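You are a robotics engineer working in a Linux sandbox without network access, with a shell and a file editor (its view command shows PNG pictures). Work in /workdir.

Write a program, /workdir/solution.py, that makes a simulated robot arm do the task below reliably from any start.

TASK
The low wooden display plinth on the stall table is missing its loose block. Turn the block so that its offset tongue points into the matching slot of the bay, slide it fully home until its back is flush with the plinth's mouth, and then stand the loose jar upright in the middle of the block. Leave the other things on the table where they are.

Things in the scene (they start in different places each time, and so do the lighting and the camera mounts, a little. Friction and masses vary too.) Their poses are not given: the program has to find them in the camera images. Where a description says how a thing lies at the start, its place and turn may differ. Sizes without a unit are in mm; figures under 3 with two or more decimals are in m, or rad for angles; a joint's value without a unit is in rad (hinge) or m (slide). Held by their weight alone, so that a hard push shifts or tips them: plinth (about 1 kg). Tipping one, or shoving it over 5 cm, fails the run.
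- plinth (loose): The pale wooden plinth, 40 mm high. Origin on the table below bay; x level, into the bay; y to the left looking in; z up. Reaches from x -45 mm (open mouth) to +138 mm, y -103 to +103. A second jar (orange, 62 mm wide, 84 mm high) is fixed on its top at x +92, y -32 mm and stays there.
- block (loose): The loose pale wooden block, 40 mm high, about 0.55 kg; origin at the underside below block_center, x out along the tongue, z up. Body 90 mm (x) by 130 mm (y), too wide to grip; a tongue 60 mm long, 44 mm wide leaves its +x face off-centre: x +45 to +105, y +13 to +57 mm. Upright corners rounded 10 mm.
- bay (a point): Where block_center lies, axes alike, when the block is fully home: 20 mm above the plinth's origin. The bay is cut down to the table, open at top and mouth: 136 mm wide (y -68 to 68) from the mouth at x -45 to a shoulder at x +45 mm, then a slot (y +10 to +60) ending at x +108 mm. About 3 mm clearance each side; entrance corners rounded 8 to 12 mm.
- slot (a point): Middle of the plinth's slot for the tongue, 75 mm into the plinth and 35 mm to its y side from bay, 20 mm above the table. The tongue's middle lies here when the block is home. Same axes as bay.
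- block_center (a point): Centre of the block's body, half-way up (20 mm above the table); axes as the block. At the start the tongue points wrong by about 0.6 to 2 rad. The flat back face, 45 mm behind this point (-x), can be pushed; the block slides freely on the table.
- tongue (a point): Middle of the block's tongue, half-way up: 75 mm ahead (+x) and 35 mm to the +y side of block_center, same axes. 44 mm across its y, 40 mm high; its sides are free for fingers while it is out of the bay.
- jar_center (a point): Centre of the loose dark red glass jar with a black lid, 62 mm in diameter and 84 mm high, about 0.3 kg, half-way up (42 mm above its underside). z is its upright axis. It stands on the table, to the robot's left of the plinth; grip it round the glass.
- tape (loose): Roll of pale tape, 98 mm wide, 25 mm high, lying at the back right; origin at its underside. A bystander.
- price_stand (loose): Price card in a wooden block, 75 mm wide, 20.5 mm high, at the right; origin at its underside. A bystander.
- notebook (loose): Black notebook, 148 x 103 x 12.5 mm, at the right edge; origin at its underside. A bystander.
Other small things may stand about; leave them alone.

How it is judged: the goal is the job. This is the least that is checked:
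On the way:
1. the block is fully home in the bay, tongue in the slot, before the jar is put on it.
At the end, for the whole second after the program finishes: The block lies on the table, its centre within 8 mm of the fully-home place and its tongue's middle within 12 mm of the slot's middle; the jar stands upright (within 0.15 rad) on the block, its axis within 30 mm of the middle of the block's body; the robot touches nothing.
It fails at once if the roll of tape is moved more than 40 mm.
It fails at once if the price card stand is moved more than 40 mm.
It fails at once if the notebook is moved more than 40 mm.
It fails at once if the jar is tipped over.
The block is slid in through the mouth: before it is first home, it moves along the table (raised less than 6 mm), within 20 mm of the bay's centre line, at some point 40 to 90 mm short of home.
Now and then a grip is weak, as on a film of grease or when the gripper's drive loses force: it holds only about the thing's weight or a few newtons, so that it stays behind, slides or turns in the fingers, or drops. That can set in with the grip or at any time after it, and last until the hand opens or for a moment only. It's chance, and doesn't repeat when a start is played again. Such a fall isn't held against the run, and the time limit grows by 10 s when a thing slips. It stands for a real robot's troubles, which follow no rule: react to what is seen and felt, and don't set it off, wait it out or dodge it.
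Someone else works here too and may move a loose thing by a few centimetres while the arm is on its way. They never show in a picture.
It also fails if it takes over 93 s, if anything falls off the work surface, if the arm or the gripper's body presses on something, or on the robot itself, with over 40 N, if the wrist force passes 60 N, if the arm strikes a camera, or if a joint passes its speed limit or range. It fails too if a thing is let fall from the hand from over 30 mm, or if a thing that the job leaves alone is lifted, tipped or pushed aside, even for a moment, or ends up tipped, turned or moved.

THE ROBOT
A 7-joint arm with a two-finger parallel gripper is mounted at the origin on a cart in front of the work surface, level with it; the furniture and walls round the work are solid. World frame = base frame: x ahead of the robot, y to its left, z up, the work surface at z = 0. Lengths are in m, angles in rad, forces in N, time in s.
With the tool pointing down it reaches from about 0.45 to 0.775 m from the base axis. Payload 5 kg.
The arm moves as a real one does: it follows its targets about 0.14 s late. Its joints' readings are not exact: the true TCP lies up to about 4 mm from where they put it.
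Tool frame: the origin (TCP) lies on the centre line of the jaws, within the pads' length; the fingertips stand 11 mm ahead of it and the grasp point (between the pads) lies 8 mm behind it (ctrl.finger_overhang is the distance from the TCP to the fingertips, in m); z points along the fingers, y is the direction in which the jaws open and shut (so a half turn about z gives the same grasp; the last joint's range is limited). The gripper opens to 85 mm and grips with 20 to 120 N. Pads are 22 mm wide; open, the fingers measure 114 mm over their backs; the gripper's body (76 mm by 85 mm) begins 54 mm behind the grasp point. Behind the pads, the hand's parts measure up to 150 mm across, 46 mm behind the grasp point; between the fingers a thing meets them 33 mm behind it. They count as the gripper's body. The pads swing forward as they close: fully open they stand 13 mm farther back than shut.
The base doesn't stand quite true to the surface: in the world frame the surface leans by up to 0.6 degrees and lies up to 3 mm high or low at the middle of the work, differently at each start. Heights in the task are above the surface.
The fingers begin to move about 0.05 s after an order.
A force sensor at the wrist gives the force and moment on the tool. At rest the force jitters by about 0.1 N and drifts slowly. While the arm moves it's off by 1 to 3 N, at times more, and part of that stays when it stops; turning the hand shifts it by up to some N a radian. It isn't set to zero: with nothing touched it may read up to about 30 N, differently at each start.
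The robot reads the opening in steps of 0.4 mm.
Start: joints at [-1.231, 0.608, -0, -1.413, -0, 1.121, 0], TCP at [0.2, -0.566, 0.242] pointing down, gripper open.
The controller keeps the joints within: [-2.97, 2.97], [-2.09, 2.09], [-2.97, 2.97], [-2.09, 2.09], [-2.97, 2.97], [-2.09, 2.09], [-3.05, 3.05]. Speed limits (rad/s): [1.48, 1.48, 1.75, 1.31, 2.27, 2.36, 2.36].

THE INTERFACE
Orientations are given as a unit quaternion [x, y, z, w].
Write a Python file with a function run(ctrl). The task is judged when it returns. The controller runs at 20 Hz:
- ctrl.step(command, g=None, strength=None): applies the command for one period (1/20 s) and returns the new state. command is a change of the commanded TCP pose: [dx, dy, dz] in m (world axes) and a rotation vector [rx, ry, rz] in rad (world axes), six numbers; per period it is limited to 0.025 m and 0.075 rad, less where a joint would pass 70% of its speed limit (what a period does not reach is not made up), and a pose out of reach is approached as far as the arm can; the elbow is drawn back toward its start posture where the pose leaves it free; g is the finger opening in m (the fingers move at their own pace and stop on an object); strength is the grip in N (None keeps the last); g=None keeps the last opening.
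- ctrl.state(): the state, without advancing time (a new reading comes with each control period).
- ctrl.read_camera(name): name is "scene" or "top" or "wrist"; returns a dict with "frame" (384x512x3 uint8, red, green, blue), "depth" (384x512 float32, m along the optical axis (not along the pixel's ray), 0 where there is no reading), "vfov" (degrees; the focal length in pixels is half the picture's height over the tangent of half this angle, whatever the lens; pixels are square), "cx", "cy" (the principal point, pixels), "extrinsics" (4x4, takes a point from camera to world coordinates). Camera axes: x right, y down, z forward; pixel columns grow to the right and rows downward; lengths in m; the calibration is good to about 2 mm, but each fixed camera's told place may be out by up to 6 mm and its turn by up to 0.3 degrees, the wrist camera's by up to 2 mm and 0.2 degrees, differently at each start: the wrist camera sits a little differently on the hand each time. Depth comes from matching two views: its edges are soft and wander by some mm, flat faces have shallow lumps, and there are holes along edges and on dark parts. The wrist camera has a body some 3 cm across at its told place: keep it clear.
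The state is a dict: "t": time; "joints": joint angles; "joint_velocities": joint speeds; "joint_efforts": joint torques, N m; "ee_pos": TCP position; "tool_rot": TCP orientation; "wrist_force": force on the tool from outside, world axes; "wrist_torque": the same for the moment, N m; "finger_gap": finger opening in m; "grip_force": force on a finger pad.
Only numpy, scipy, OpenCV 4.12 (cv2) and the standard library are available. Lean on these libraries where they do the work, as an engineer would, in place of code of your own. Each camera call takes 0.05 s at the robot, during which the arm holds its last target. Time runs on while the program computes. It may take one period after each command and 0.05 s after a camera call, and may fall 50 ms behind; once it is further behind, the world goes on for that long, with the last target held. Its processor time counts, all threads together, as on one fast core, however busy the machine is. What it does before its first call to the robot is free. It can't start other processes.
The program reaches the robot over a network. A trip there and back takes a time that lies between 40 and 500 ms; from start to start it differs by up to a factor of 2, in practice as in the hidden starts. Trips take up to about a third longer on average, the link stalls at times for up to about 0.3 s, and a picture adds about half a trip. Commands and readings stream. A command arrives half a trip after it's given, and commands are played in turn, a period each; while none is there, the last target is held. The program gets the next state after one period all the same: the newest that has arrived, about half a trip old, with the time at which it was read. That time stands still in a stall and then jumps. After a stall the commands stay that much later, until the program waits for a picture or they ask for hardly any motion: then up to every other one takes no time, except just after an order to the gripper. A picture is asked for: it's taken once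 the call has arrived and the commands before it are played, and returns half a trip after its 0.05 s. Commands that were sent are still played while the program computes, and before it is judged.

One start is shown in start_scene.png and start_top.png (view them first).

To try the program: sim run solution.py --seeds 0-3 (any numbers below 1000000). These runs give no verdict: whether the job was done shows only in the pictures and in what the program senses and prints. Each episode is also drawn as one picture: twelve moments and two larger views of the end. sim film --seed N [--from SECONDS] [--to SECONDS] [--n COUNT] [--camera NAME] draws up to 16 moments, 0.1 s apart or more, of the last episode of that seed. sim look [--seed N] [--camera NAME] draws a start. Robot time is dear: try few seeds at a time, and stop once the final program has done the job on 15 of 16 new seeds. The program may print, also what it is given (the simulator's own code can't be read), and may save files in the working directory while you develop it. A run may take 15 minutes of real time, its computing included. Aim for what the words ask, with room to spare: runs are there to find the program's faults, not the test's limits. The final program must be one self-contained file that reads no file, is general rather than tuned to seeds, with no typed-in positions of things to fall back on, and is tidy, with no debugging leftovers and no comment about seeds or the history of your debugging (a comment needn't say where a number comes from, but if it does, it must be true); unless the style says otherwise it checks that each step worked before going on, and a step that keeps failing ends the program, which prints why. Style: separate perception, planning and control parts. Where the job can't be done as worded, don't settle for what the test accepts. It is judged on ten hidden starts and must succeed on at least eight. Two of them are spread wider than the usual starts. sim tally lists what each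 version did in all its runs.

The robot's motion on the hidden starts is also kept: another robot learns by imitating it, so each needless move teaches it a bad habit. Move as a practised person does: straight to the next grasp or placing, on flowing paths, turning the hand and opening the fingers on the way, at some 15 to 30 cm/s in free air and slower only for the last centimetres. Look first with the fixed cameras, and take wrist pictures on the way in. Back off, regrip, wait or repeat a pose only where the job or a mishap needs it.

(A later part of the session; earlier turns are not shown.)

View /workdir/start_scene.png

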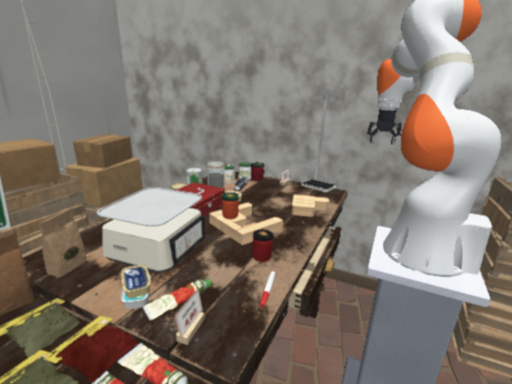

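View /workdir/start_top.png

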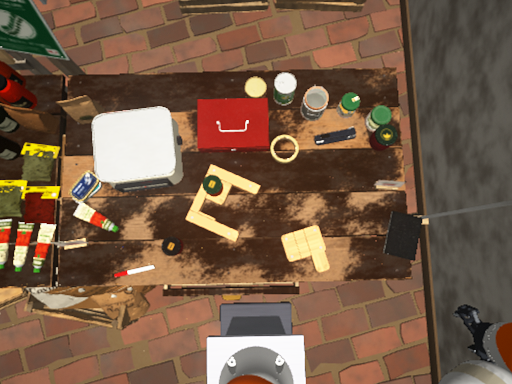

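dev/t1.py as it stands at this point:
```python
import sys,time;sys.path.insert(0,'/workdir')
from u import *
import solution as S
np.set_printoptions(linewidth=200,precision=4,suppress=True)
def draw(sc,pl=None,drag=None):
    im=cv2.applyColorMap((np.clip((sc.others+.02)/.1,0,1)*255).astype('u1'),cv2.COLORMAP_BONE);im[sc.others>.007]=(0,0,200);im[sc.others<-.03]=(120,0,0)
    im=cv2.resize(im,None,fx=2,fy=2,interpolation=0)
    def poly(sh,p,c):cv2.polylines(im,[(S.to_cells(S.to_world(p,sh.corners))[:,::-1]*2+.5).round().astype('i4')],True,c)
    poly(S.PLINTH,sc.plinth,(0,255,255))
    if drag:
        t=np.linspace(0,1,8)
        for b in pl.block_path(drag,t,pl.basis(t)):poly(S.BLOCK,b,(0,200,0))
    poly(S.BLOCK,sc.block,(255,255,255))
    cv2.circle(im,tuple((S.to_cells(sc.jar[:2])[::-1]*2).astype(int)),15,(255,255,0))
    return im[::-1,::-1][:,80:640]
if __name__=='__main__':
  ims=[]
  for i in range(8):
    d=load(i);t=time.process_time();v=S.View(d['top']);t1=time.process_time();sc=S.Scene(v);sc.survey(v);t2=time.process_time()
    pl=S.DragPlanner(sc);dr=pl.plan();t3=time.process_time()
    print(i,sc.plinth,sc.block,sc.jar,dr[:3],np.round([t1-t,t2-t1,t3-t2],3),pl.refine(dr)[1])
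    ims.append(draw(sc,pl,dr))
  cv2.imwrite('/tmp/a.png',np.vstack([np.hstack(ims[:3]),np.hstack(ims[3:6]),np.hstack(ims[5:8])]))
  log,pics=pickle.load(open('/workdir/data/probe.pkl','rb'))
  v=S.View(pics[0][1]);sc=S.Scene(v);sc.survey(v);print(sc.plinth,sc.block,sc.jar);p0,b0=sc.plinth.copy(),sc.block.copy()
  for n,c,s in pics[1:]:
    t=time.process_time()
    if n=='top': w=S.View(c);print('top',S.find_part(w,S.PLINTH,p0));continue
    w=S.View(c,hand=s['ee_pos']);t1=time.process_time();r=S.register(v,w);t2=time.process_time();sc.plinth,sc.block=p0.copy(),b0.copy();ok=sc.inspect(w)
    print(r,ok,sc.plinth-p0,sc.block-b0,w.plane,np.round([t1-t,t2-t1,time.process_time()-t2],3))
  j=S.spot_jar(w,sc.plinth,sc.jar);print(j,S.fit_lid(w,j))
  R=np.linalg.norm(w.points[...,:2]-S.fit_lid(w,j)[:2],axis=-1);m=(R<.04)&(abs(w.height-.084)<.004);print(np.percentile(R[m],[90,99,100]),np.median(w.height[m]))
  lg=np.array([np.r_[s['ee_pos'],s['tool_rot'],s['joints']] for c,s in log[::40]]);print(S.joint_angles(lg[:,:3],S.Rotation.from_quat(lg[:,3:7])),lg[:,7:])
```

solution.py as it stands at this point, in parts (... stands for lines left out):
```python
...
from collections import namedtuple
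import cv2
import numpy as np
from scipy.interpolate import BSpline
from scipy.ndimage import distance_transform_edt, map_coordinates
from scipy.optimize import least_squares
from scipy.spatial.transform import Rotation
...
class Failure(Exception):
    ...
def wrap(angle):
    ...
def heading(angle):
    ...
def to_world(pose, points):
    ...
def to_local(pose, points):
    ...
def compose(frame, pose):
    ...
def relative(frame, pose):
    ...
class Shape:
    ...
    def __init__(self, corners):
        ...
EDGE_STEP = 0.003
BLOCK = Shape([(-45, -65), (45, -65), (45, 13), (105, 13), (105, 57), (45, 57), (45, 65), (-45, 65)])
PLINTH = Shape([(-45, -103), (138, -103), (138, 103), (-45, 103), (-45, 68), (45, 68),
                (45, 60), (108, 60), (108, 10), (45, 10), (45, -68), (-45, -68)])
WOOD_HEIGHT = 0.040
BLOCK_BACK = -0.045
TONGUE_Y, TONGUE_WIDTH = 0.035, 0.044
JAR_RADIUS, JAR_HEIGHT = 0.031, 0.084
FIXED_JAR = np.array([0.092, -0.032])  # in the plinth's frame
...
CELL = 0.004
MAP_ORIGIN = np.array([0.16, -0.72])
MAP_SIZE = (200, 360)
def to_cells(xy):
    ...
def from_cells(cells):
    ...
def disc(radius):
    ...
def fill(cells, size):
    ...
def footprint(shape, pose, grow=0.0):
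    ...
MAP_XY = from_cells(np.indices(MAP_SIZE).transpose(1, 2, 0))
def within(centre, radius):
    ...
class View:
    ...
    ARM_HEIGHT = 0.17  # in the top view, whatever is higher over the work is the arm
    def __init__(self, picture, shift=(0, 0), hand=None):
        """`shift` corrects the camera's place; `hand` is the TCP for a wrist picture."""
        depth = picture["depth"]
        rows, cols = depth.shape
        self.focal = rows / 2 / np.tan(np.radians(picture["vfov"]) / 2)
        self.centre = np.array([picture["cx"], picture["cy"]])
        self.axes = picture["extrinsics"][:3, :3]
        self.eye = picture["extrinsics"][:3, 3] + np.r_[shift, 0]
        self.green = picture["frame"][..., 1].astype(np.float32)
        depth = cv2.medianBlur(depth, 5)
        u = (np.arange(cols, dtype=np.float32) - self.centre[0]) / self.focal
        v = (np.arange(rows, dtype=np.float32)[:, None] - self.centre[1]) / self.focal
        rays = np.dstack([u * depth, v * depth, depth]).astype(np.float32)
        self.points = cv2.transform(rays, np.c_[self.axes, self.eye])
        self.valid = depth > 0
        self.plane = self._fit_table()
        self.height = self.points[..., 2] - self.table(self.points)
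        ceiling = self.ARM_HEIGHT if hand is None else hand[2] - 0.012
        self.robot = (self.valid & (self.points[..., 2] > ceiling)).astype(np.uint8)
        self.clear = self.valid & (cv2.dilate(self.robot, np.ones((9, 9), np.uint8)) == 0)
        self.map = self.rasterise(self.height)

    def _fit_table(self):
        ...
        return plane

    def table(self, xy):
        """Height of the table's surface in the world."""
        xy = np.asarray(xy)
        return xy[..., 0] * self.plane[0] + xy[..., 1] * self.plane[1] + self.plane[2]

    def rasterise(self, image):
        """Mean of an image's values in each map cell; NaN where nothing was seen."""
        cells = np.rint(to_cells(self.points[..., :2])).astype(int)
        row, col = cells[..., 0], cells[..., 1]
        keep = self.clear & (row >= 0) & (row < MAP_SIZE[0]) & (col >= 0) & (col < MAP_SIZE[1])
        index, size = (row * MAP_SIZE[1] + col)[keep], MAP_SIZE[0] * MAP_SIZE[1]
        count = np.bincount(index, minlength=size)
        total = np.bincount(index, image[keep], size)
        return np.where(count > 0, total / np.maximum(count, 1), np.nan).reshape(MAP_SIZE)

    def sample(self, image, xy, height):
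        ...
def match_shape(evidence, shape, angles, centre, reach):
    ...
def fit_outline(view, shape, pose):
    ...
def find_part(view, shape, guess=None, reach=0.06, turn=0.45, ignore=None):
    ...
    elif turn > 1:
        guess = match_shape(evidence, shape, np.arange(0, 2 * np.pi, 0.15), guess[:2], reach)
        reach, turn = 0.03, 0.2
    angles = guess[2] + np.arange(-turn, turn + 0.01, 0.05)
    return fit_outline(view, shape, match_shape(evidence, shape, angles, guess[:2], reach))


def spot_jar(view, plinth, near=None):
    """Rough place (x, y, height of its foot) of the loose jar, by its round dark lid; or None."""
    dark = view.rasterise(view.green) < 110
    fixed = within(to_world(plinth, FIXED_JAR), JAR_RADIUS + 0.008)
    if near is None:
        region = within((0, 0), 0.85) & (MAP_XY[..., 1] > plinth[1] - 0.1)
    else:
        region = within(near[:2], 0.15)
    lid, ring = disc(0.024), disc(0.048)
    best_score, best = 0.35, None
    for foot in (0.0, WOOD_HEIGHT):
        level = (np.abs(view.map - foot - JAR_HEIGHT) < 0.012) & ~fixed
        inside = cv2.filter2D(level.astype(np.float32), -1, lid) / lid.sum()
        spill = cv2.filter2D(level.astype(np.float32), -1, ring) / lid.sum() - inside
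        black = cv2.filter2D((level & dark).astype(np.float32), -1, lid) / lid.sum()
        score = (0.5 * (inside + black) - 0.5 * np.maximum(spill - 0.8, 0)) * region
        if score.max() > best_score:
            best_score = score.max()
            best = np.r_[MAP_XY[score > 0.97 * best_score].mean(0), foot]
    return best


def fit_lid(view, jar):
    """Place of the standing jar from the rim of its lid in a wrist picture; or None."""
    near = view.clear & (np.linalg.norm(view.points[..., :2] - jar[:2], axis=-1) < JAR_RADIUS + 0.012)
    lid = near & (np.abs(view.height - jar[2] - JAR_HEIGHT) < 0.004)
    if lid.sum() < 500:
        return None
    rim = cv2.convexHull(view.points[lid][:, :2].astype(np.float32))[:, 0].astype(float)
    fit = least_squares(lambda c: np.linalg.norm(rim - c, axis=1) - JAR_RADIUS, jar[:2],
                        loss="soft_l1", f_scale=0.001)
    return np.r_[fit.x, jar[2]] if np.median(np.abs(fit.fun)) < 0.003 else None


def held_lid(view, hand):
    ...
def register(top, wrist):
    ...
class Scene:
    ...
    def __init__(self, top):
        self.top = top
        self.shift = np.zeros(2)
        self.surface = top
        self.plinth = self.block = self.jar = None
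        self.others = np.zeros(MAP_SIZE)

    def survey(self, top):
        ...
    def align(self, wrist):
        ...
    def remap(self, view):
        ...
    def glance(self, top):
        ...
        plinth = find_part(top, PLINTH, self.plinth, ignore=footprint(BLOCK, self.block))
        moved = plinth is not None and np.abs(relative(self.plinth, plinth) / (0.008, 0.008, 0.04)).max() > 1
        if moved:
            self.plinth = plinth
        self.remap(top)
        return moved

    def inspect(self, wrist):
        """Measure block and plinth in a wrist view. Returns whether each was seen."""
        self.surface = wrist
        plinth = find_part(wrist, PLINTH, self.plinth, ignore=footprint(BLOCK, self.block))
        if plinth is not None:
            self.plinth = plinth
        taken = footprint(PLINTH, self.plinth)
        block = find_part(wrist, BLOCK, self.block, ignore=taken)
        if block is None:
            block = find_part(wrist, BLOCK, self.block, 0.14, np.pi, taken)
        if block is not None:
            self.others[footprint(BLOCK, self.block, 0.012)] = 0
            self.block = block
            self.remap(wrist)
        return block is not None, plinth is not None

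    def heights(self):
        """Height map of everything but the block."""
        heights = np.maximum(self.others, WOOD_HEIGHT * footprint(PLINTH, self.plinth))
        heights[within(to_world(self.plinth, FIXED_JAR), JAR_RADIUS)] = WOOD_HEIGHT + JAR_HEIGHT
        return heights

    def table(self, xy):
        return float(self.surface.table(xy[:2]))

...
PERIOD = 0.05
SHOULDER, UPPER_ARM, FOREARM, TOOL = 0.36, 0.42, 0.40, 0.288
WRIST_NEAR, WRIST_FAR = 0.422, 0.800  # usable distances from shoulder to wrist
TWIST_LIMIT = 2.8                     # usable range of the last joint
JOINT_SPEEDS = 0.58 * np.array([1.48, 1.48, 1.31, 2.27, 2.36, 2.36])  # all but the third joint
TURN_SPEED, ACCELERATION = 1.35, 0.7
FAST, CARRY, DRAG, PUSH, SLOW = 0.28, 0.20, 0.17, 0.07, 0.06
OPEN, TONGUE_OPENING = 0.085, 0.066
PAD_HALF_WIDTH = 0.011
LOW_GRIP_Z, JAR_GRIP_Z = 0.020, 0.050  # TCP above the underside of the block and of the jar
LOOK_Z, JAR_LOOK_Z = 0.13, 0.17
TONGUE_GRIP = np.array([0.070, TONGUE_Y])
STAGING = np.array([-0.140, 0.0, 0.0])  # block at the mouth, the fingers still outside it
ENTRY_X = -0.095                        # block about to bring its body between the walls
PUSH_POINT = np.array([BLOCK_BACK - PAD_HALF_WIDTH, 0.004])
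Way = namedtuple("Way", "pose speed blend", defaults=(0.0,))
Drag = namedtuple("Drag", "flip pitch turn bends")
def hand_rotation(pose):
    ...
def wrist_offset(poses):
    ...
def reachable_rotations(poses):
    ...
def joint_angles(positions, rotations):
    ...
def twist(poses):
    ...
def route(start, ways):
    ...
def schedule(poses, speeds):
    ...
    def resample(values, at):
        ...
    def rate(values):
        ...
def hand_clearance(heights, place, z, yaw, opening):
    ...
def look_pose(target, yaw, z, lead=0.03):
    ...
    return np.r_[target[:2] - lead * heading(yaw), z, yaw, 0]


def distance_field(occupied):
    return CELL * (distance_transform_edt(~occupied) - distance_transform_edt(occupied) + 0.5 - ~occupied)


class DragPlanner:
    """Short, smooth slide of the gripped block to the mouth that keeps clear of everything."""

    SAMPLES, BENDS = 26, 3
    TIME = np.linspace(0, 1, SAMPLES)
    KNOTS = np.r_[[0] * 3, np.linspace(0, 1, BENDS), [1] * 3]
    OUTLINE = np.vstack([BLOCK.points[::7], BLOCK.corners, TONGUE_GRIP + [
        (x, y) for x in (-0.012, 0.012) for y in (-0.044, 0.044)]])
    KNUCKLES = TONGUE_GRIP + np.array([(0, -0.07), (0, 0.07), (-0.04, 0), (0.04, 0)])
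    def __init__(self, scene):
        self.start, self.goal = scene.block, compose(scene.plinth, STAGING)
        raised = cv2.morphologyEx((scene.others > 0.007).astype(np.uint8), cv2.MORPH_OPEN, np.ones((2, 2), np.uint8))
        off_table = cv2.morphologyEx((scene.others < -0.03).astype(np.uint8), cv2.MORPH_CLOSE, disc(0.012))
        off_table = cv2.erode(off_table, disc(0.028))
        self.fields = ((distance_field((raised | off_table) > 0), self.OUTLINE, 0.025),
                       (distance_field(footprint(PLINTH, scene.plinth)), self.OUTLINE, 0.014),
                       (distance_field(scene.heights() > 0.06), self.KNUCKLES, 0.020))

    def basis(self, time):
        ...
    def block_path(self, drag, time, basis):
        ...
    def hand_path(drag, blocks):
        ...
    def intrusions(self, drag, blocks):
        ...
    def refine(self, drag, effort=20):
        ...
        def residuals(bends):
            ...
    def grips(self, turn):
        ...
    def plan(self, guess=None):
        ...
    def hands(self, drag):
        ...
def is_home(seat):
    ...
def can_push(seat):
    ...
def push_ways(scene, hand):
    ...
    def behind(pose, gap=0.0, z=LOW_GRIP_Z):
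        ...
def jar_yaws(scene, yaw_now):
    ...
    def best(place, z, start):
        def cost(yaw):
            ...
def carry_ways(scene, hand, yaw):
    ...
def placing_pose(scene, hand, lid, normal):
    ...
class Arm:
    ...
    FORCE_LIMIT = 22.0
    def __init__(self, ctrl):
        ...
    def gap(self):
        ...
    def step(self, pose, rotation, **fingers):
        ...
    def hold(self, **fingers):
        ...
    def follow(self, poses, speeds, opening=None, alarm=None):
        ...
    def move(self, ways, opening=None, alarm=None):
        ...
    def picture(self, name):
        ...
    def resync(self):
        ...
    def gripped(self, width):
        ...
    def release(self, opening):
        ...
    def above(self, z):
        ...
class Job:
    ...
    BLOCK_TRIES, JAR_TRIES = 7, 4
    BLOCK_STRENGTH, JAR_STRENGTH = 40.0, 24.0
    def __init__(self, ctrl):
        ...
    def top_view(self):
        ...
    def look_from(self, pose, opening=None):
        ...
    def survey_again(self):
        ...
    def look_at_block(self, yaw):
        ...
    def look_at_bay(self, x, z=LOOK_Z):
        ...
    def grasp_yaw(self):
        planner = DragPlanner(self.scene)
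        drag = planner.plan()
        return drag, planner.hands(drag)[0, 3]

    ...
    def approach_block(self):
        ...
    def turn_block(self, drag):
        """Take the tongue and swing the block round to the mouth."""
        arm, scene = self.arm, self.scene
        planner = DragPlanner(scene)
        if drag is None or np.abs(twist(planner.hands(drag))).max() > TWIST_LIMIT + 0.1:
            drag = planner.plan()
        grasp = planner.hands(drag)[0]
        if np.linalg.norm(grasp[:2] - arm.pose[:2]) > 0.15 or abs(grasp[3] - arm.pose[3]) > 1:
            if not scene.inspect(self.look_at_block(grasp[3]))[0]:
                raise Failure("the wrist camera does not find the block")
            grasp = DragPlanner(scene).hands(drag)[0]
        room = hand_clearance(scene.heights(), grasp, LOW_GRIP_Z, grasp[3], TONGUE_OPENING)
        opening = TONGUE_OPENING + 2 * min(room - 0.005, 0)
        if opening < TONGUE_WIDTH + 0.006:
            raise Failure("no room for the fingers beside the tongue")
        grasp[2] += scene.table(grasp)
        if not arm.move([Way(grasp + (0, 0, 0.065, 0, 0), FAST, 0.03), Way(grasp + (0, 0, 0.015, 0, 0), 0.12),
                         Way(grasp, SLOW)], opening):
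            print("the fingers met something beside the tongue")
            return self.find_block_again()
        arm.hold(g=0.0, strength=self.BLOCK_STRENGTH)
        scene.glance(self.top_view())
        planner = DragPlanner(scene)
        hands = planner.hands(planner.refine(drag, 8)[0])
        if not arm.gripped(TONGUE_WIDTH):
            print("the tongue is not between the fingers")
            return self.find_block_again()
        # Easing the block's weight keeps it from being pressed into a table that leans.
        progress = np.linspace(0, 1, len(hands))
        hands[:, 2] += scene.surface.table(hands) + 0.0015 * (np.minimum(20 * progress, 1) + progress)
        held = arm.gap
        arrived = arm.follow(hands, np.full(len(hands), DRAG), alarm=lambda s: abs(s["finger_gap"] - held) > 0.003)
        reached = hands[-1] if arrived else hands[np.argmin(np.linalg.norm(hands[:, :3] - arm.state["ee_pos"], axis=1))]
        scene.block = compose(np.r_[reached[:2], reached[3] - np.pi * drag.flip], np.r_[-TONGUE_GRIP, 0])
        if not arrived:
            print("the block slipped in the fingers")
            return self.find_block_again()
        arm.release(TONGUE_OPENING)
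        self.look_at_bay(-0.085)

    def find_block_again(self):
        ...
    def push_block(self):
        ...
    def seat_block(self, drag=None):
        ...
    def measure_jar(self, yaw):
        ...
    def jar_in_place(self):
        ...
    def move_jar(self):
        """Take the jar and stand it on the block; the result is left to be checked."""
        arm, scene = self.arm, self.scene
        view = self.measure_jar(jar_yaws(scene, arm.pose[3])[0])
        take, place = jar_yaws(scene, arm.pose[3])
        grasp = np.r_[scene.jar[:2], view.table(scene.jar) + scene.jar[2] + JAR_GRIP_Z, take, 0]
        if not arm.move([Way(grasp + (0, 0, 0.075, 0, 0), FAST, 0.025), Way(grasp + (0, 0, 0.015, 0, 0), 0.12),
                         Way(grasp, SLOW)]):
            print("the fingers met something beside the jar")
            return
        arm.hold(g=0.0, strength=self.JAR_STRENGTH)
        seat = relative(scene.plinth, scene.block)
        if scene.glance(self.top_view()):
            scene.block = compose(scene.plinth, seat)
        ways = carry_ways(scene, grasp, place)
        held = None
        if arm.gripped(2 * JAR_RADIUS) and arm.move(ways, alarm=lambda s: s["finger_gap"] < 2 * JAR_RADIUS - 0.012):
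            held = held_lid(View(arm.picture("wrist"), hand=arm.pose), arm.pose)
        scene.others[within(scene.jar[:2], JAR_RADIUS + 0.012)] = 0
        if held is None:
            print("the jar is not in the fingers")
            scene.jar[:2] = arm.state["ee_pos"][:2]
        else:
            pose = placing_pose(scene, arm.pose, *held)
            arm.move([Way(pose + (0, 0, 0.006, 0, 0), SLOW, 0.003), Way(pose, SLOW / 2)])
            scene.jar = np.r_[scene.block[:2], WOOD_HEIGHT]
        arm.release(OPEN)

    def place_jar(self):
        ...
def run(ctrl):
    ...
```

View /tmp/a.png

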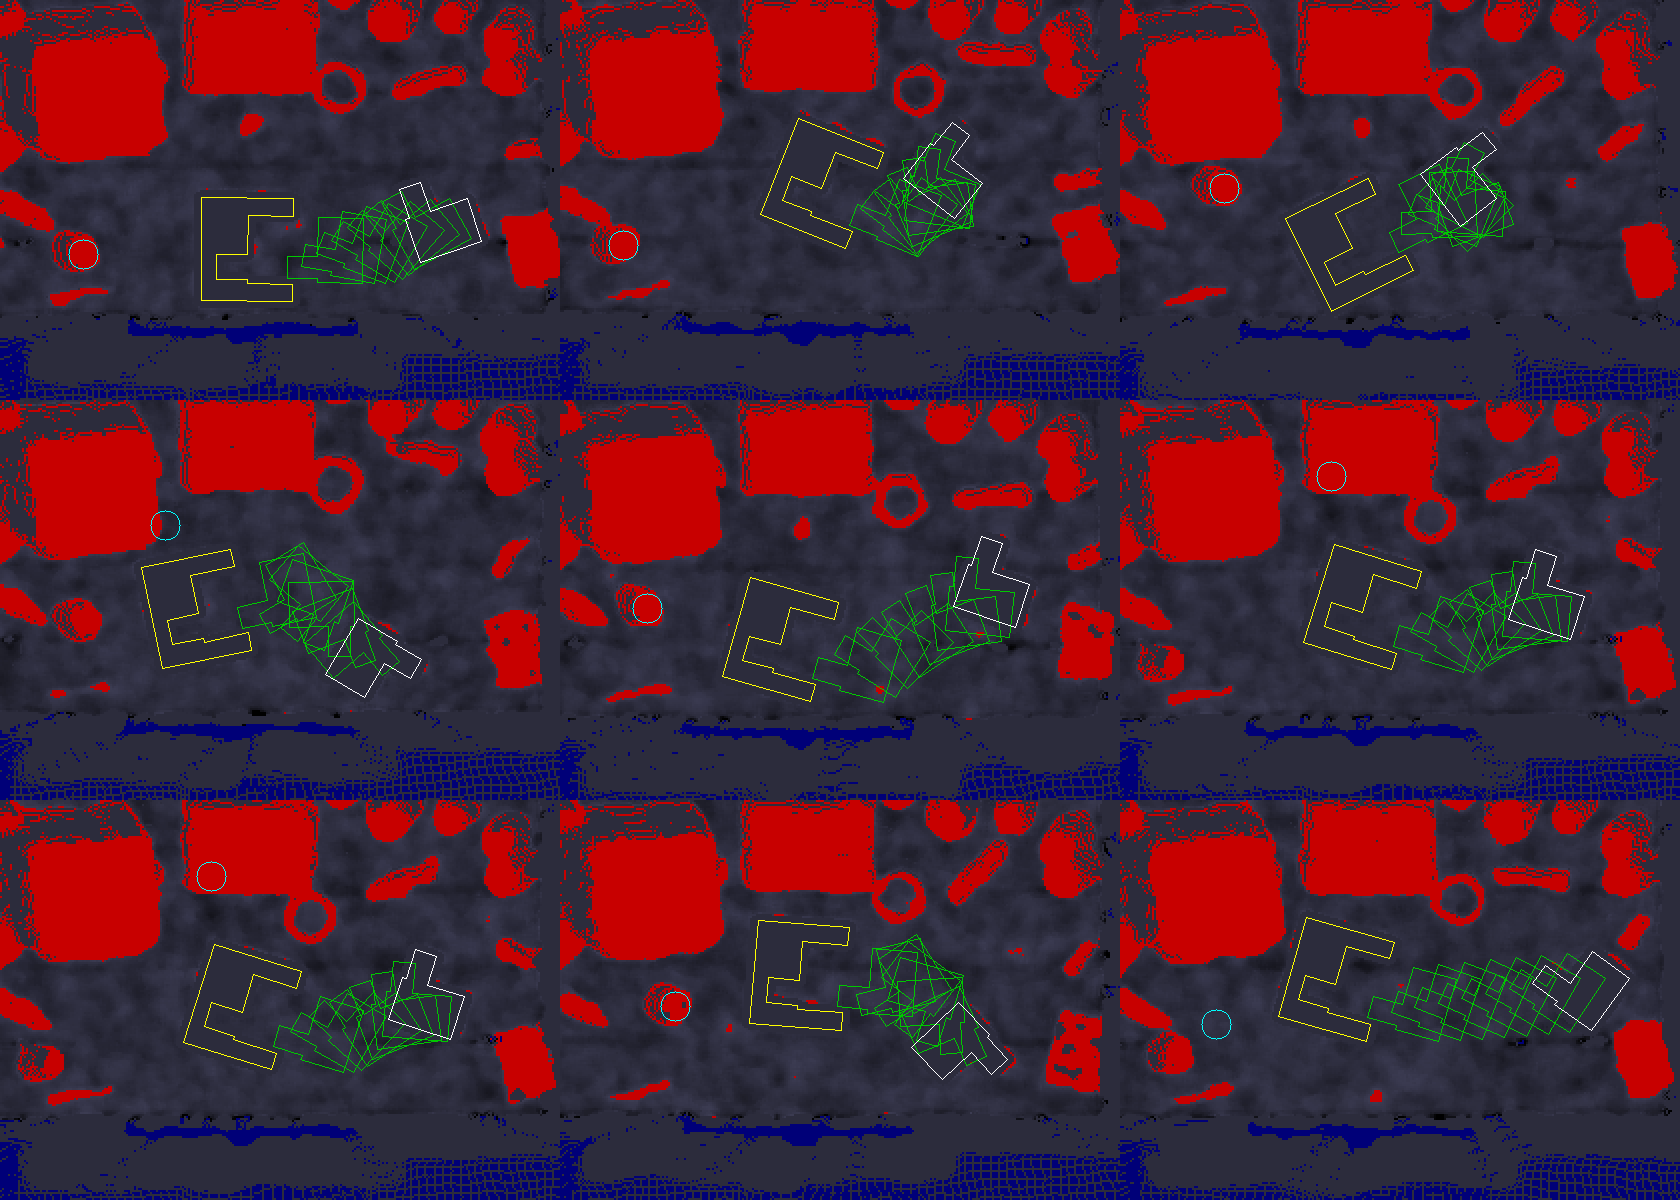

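```bash
cd /workdir/dev; cat > t2.py <<'E'
from t1 import *
ims=[]
for i in range(8):
    d=load(i);v=S.View(d['top']);sc=S.Scene(v);sc.survey(v)
    n,l,st,c=cv2.connectedComponentsWithStats(cv2.morphologyEx((sc.others>.007).astype('u1'),cv2.MORPH_OPEN,np.ones((2,2),'u1')))
    print(i,[(int(st[k,4]),round(sc.others[l==k].max()*1e3,1),tuple(S.from_cells(c[k][::-1]).round(2).tolist())) for k in range(1,n) if st[k,4]<90 and .33<S.from_cells(c[k][::-1])[0]<.8 and abs(S.from_cells(c[k][::-1])[1])<.5])
    s=np.s_[180:280,70:190]
    hm=cv2.applyColorMap((np.clip(v.height/.1,0,1)*255).astype('u1'),cv2.COLORMAP_TURBO);hm[~v.valid]=0
    ims.append(cv2.resize(np.vstack([d['top']['frame'][...,::-1][s],hm[s]]),None,fx=3,fy=3,interpolation=0))
cv2.imwrite('/tmp/a.png',np.vstack([np.hstack(ims[:4]),np.hstack(ims[4:])]))
E
python3 t2.py
```

View /tmp/a.png

```text
0 [(4, np.float64(7.7), (0.51, -0.03))]
1 [(9, np.float64(77.4), (0.67, 0.48)), (10, np.float64(10.0), (0.68, -0.07)), (4, np.float64(72.3), (0.79, -0.49))]
2 [(4, np.float64(32.2), (0.56, 0.39)), (4, np.float64(61.1), (0.57, 0.39)), (14, np.float64(7.7), (0.6, -0.34)), (67, np.float64(18.2), (0.71, 0.08)), (4, np.float64(42.3), (0.79, -0.49))]
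3 [(23, np.float64(9.3), (0.37, 0.45)), (28, np.float64(12.6), (0.39, 0.36)), (4, np.float64(10.4), (0.51, -0.21)), (4, np.float64(8.7), (0.53, 0.45)), (4, np.float64(10.0), (0.55, 0.43))]
4 [(14, np.float64(7.9), (0.38, -0.08)), (6, np.float64(8.1), (0.49, -0.28)), (69, np.float64(20.0), (0.7, 0.08)), (4, np.float64(75.6), (0.78, -0.48)), (4, np.float64(76.7), (0.79, -0.49)), (4, np.float64(10.5), (0.8, 0.2))]
5 [(6, np.float64(12.1), (0.36, -0.46)), (13, np.float64(41.7), (0.4, 0.49)), (8, np.float64(19.3), (0.66, -0.5)), (4, np.float64(9.9), (0.67, -0.48)), (4, np.float64(26.7), (0.67, 0.49)), (4, np.float64(15.7), (0.67, -0.47)), (4, np.float64(7.7), (0.8, 0.19))]
6 [(10, np.float64(8.0), (0.51, 0.22)), (8, np.float64(7.4), (0.56, 0.06)), (4, np.float64(9.3), (0.58, 0.38)), (8, np.float64(8.1), (0.59, 0.36)), (6, np.float64(7.4), (0.66, -0.36))]
7 [(30, np.float64(9.5), (0.37, 0.05)), (4, np.float64(8.3), (0.49, 0.48)), (4, np.float64(10.1), (0.65, -0.43)), (8, np.float64(81.7), (0.79, -0.49))]
```

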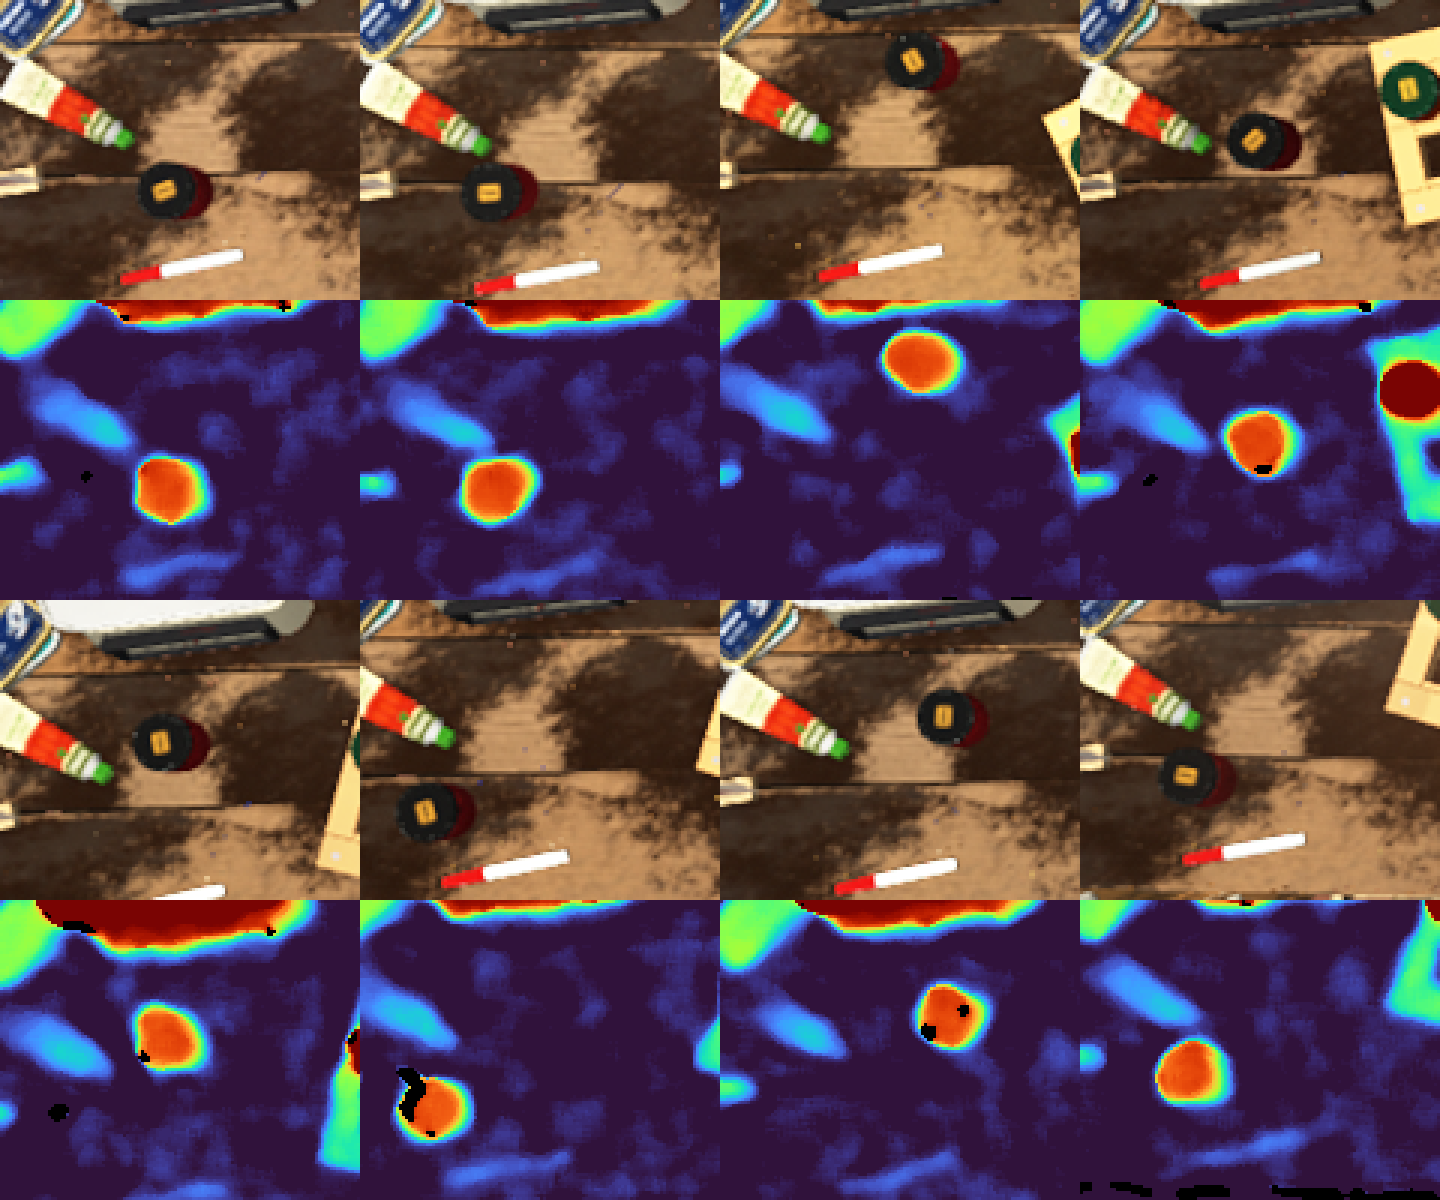

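```bash
cd /workdir; cat > dev/ed.py <<'E'
def edit(pairs,f='/workdir/solution.py'):
    s=open(f).read()
    for a,b in pairs:
        if isinstance(a,tuple):
            i=s.index(a[0]);j=s.index(a[1],i);s=s[:i]+b+s[j:]
        else:
            assert s.count(a)==1,(s.count(a),a);s=s.replace(a,b)
    open(f,'w').write(s)
E
cd dev; python3 - <<'E'
from ed import edit
edit([
(('def spot_jar','def fit_lid'),'''def spot_jar(view, plinth, near=None):
    """Rough place (x, y, height of its foot) of the loose jar, by its round black lid; or None."""
    if near is None:
        region = within((0, 0), 0.85) & (MAP_XY[..., 1] > plinth[1] - 0.1)
    else:
        region = within(near[:2], 0.15)
    region &= ~within(to_world(plinth, FIXED_JAR), 1.5 * JAR_RADIUS)
    lid = disc(0.028).astype(np.float32)
    ring = disc(0.052) - np.pad(disc(0.040), 3).astype(np.float32)
    best_score, best = 0.4, None
    for foot in (0.0, WOOD_HEIGHT):
        top = foot + JAR_HEIGHT
        level = view.valid & (np.abs(view.height - top) < 0.012)
        dark = view.red < 90
        likely = np.where(level, 0.5 + 0.5 * dark, 0.5 * (dark & ~view.valid))
        inside, around = (np.nan_to_num(view.sample(image, MAP_XY, top)) for image in (likely, level))
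        score = cv2.filter2D(inside, -1, lid / lid.sum()) - cv2.filter2D(around, -1, ring / ring.sum())
        score *= region
        if score.max() > best_score:
            best_score = score.max()
            best = np.r_[from_cells(np.unravel_index(score.argmax(), MAP_SIZE)), foot]
    return best


'''),
('''        self.green = picture["frame"][..., 1].astype(np.float32)
''','''        self.red, self.green, _ = cv2.split(picture["frame"].astype(np.float32))
'''),
('np.ones((9, 9), np.uint8)) == 0)\n        self.map = self.rasterise(self.height)','np.ones((15, 15), np.uint8)) == 0)\n        self.map = self._height_map()\n        self.blur = 0.016 if hand is None else 0.008  # how far edges spread in the map'),
(('    def rasterise','        cells = np.rint(to_cells(self.points'),'''    def _height_map(self):
        """Mean height in each map cell; NaN where nothing was seen."""
'''),
('image[keep], size','self.height[keep], size'),
('self.others = np.zeros(MAP_SIZE)','self.others = np.full(MAP_SIZE, -1.0)  # what has not been seen counts as off the table'),
(('    def remap','    def inspect'),'''    def remap(self, view, hand=None):
        """Renew the height map where a view shows the table, but not close round the hand."""
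        seen = np.isfinite(view.map)
        if hand is not None:
            seen &= ~within(hand[:2], 0.13)
        self.others[seen] = view.map[seen]
        self.others[footprint(BLOCK, self.block, view.blur) | footprint(PLINTH, self.plinth, view.blur)] = 0

    def glance(self, top, hand):
        """Follow a plinth or bystander that was moved. True if the plinth was."""
        plinth = find_part(top, PLINTH, self.plinth, ignore=footprint(BLOCK, self.block))
        moved = plinth is not None and np.abs(relative(self.plinth, plinth) / (0.008, 0.008, 0.04)).max() > 1
        if moved:
            self.plinth = plinth
        self.remap(top, hand)
        return moved

'''),
('''            self.others[footprint(BLOCK, self.block, 0.012)] = 0
''',''),
('''    def heights(self):
        """Height map of everything but the block."""
        heights = np.maximum(self.others, WOOD_HEIGHT * footprint(PLINTH, self.plinth))
''','''    def bystanders(self):
        """Cells with something on them. Small shallow lumps and specks are faults of the depth."""
        raised = cv2.morphologyEx((self.others > 0.007).astype(np.uint8), cv2.MORPH_OPEN, np.ones((3, 3), np.uint8))
        count, labels, stats, _ = cv2.connectedComponentsWithStats(raised)
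        real = (np.bincount(labels[self.others > 0.0105], minlength=count) > 2) | (stats[:, cv2.CC_STAT_AREA] > 60)
        return real[labels] & (raised > 0)

    def off_table(self):
        """Cells well beyond the table's edge."""
        return cv2.erode((self.others < -0.03).astype(np.uint8), disc(0.032)) > 0

    def heights(self):
        """Height map of everything but the block."""
        heights = np.maximum(self.others * self.bystanders(), WOOD_HEIGHT * footprint(PLINTH, self.plinth))
'''),
(('        raised = cv2.morphologyEx((scene.others','                       (distance_field(footprint(PLINTH'),'''        self.fields = ((distance_field(scene.bystanders() | scene.off_table()), self.OUTLINE, 0.025),
'''),
('        scene.glance(self.top_view())\n','        scene.glance(self.top_view(), arm.pose)\n'),
('if scene.glance(self.top_view()):','if scene.glance(self.top_view(), arm.pose):'),
])
E
sed -i 's/im\[sc.others>.007\]/im[sc.bystanders()]/; s/im\[sc.others<-.03\]/im[sc.off_table()]/' t1.py
OMP_NUM_THREADS=1 OPENBLAS_NUM_THREADS=1 python3 t1.py | head -19
cat > wrap.py <<'E'
import pickle,time,traceback,numpy as np
NS={'__name__':'solution'}
exec(compile(open('/workdir/solution.py').read(),'solution.py','exec'),NS)
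class C:
    def __init__(s,c): s.c=c;s.log=[];s.pics=[];s.finger_overhang=c.finger_overhang
    def state(s): return s.c.state()
    def step(s,cmd,g=None,strength=None):
        r=s.c.step(cmd,g,strength);s.log.append((np.array(cmd),g,r));return r
    def read_camera(s,n):
        p=s.c.read_camera(n);s.pics.append((n,p,s.c.state(),len(s.log)));return p
def run(ctrl):
    c=C(ctrl);np.set_printoptions(precision=4,suppress=True,linewidth=200)
    T=lambda:'%.1f'%ctrl.state()['t']
    Sc,Job=NS['Scene'],NS['Job']
    def hook(o,n,f):
        g=getattr(o,n) if not isinstance(o,dict) else o[n]
        def h(*a,**k):
            r=g(*a,**k);print(T(),n,*f(a,r));return r
        o.__setitem__(n,h) if isinstance(o,dict) else setattr(o,n,h)
    hook(Sc,'inspect',lambda a,r:(r,'pl',a[0].plinth,'bl',a[0].block,'seat',NS['relative'](a[0].plinth,a[0].block)))
    hook(Sc,'survey',lambda a,r:(a[0].plinth,a[0].block,a[0].jar))
    hook(Sc,'align',lambda a,r:(a[0].shift,))
    hook(Sc,'glance',lambda a,r:(r,))
    hook(NS['Arm'],'gripped',lambda a,r:(r,round(a[0].gap,4),round(a[0].state['grip_force'],1)))
    hook(NS,'fit_lid',lambda a,r:(r,))
    hook(NS,'held_lid',lambda a,r:(None,) if r is None else (r[0]-a[1][:3],r[1]))
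    hook(NS['DragPlanner'],'refine',lambda a,r:(r[0][:2],round(r[0].turn,2),round(r[1],4)))
    try: NS['run'](c)
    except Exception: traceback.print_exc();print(traceback.format_exc())
    tag='%d'%(abs(c.pics[0][1]['extrinsics'][0,3])*1e6)
    print('log',tag);pickle.dump((c.log,c.pics),open('/workdir/data/r%s.pkl'%tag,'wb'))
E

```

View /tmp/a.png

```text
0 [0.4583 0.0171 1.5634] [ 0.4972 -0.3292  0.3286] [0.456 0.392 0.   ] (0, 0, np.float64(1.2348445916828226)) [0.036 0.191 0.058] 0.0
1 [ 0.5738 -0.0097  1.1949] [ 0.5961 -0.2071  5.6203] [0.468 0.424 0.   ] (0, 0, np.float64(1.8577661246732955)) [0.028 0.193 0.058] 0.0
2 [0.4889 0.0569 2.0251] [ 0.5843 -0.1194  5.3725] [0.58  0.348 0.   ] (0, 0, np.float64(2.935810609000251)) [0.023 0.192 0.059] 0.0
3 [0.5495 0.1194 1.7757] [ 0.4421 -0.1652  4.181 ] [0.512 0.384 0.   ] (1, 0, np.float64(-2.4053760897789687)) [0.019 0.201 0.078] 0.002645693008458584
4 [0.4658 0.0717 1.2919] [ 0.5664 -0.3054  5.9588] [0.544 0.384 0.   ] (0, 0.12, np.float64(1.6163653682738417)) [0.018 0.187 0.057] 0.0
5 [0.53   0.0279 1.2721] [ 0.5411 -0.2955  5.9729] [0.436 0.456 0.   ] (0, 0, np.float64(1.5823334950794532)) [0.015 0.202 0.057] 0.0
6 [0.6037 0.0326 1.4913] [ 0.4756 -0.2238  3.9052] [0.544 0.328 0.   ] (1, 0, np.float64(-2.413903239173554)) [0.026 0.193 0.086] 0.0020065899103446977
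7 [0.587  0.081  1.2953] [ 0.5754 -0.3861  0.9424] [0.452 0.44  0.   ] (0, 0, np.float64(0.35287975382514647)) [0.015 0.244 0.061] 0.0
[0.4889 0.0569 2.0251] [ 0.5843 -0.1194  5.3725] [0.58  0.348 0.   ]
[ 0.0037 -0.0073] (True, False) [0. 0. 0.] [ 0.0027 -0.0067  0.0095] [-0.0052  0.0014  0.0051] [0.023 0.024 0.049]
[ 0.0037 -0.0073] (True, False) [0. 0. 0.] [ 0.0028 -0.0068  0.0102] [-0.0051  0.0013  0.005 ] [0.038 0.028 0.045]
top [0.4889 0.0569 2.0258]
[ 0.0033 -0.0118] (True, False) [0. 0. 0.] [ 0.003  -0.0111  0.0083] [-0.0052 -0.001   0.0046] [0.026 0.021 0.046]
[ 0.0013 -0.0097] (True, False) [0. 0. 0.] [ 0.0023 -0.0095  0.0055] [-0.008  -0.0004  0.0062] [0.017 0.021 0.055]
[ 0.0013 -0.0103] (True, True) [ 0.0006 -0.0104  0.0143] [ 0.0028 -0.0099  0.0063] [-0.0089 -0.0004  0.0066] [0.017 0.022 0.055]
[ 0.0023 -0.0103] (False, True) [ 0.0046 -0.0099  0.0109] [0. 0. 0.] [-0.0103  0.0016  0.0067] [0.024 0.021 0.081]
[0.584 0.348 0.   ] [0.5834 0.3464 0.    ]
[0.0285 0.0305 0.0321] 0.08410264132391576
[[-1.231   0.6082 -1.4136  0.      1.1198 -0.    ]
```

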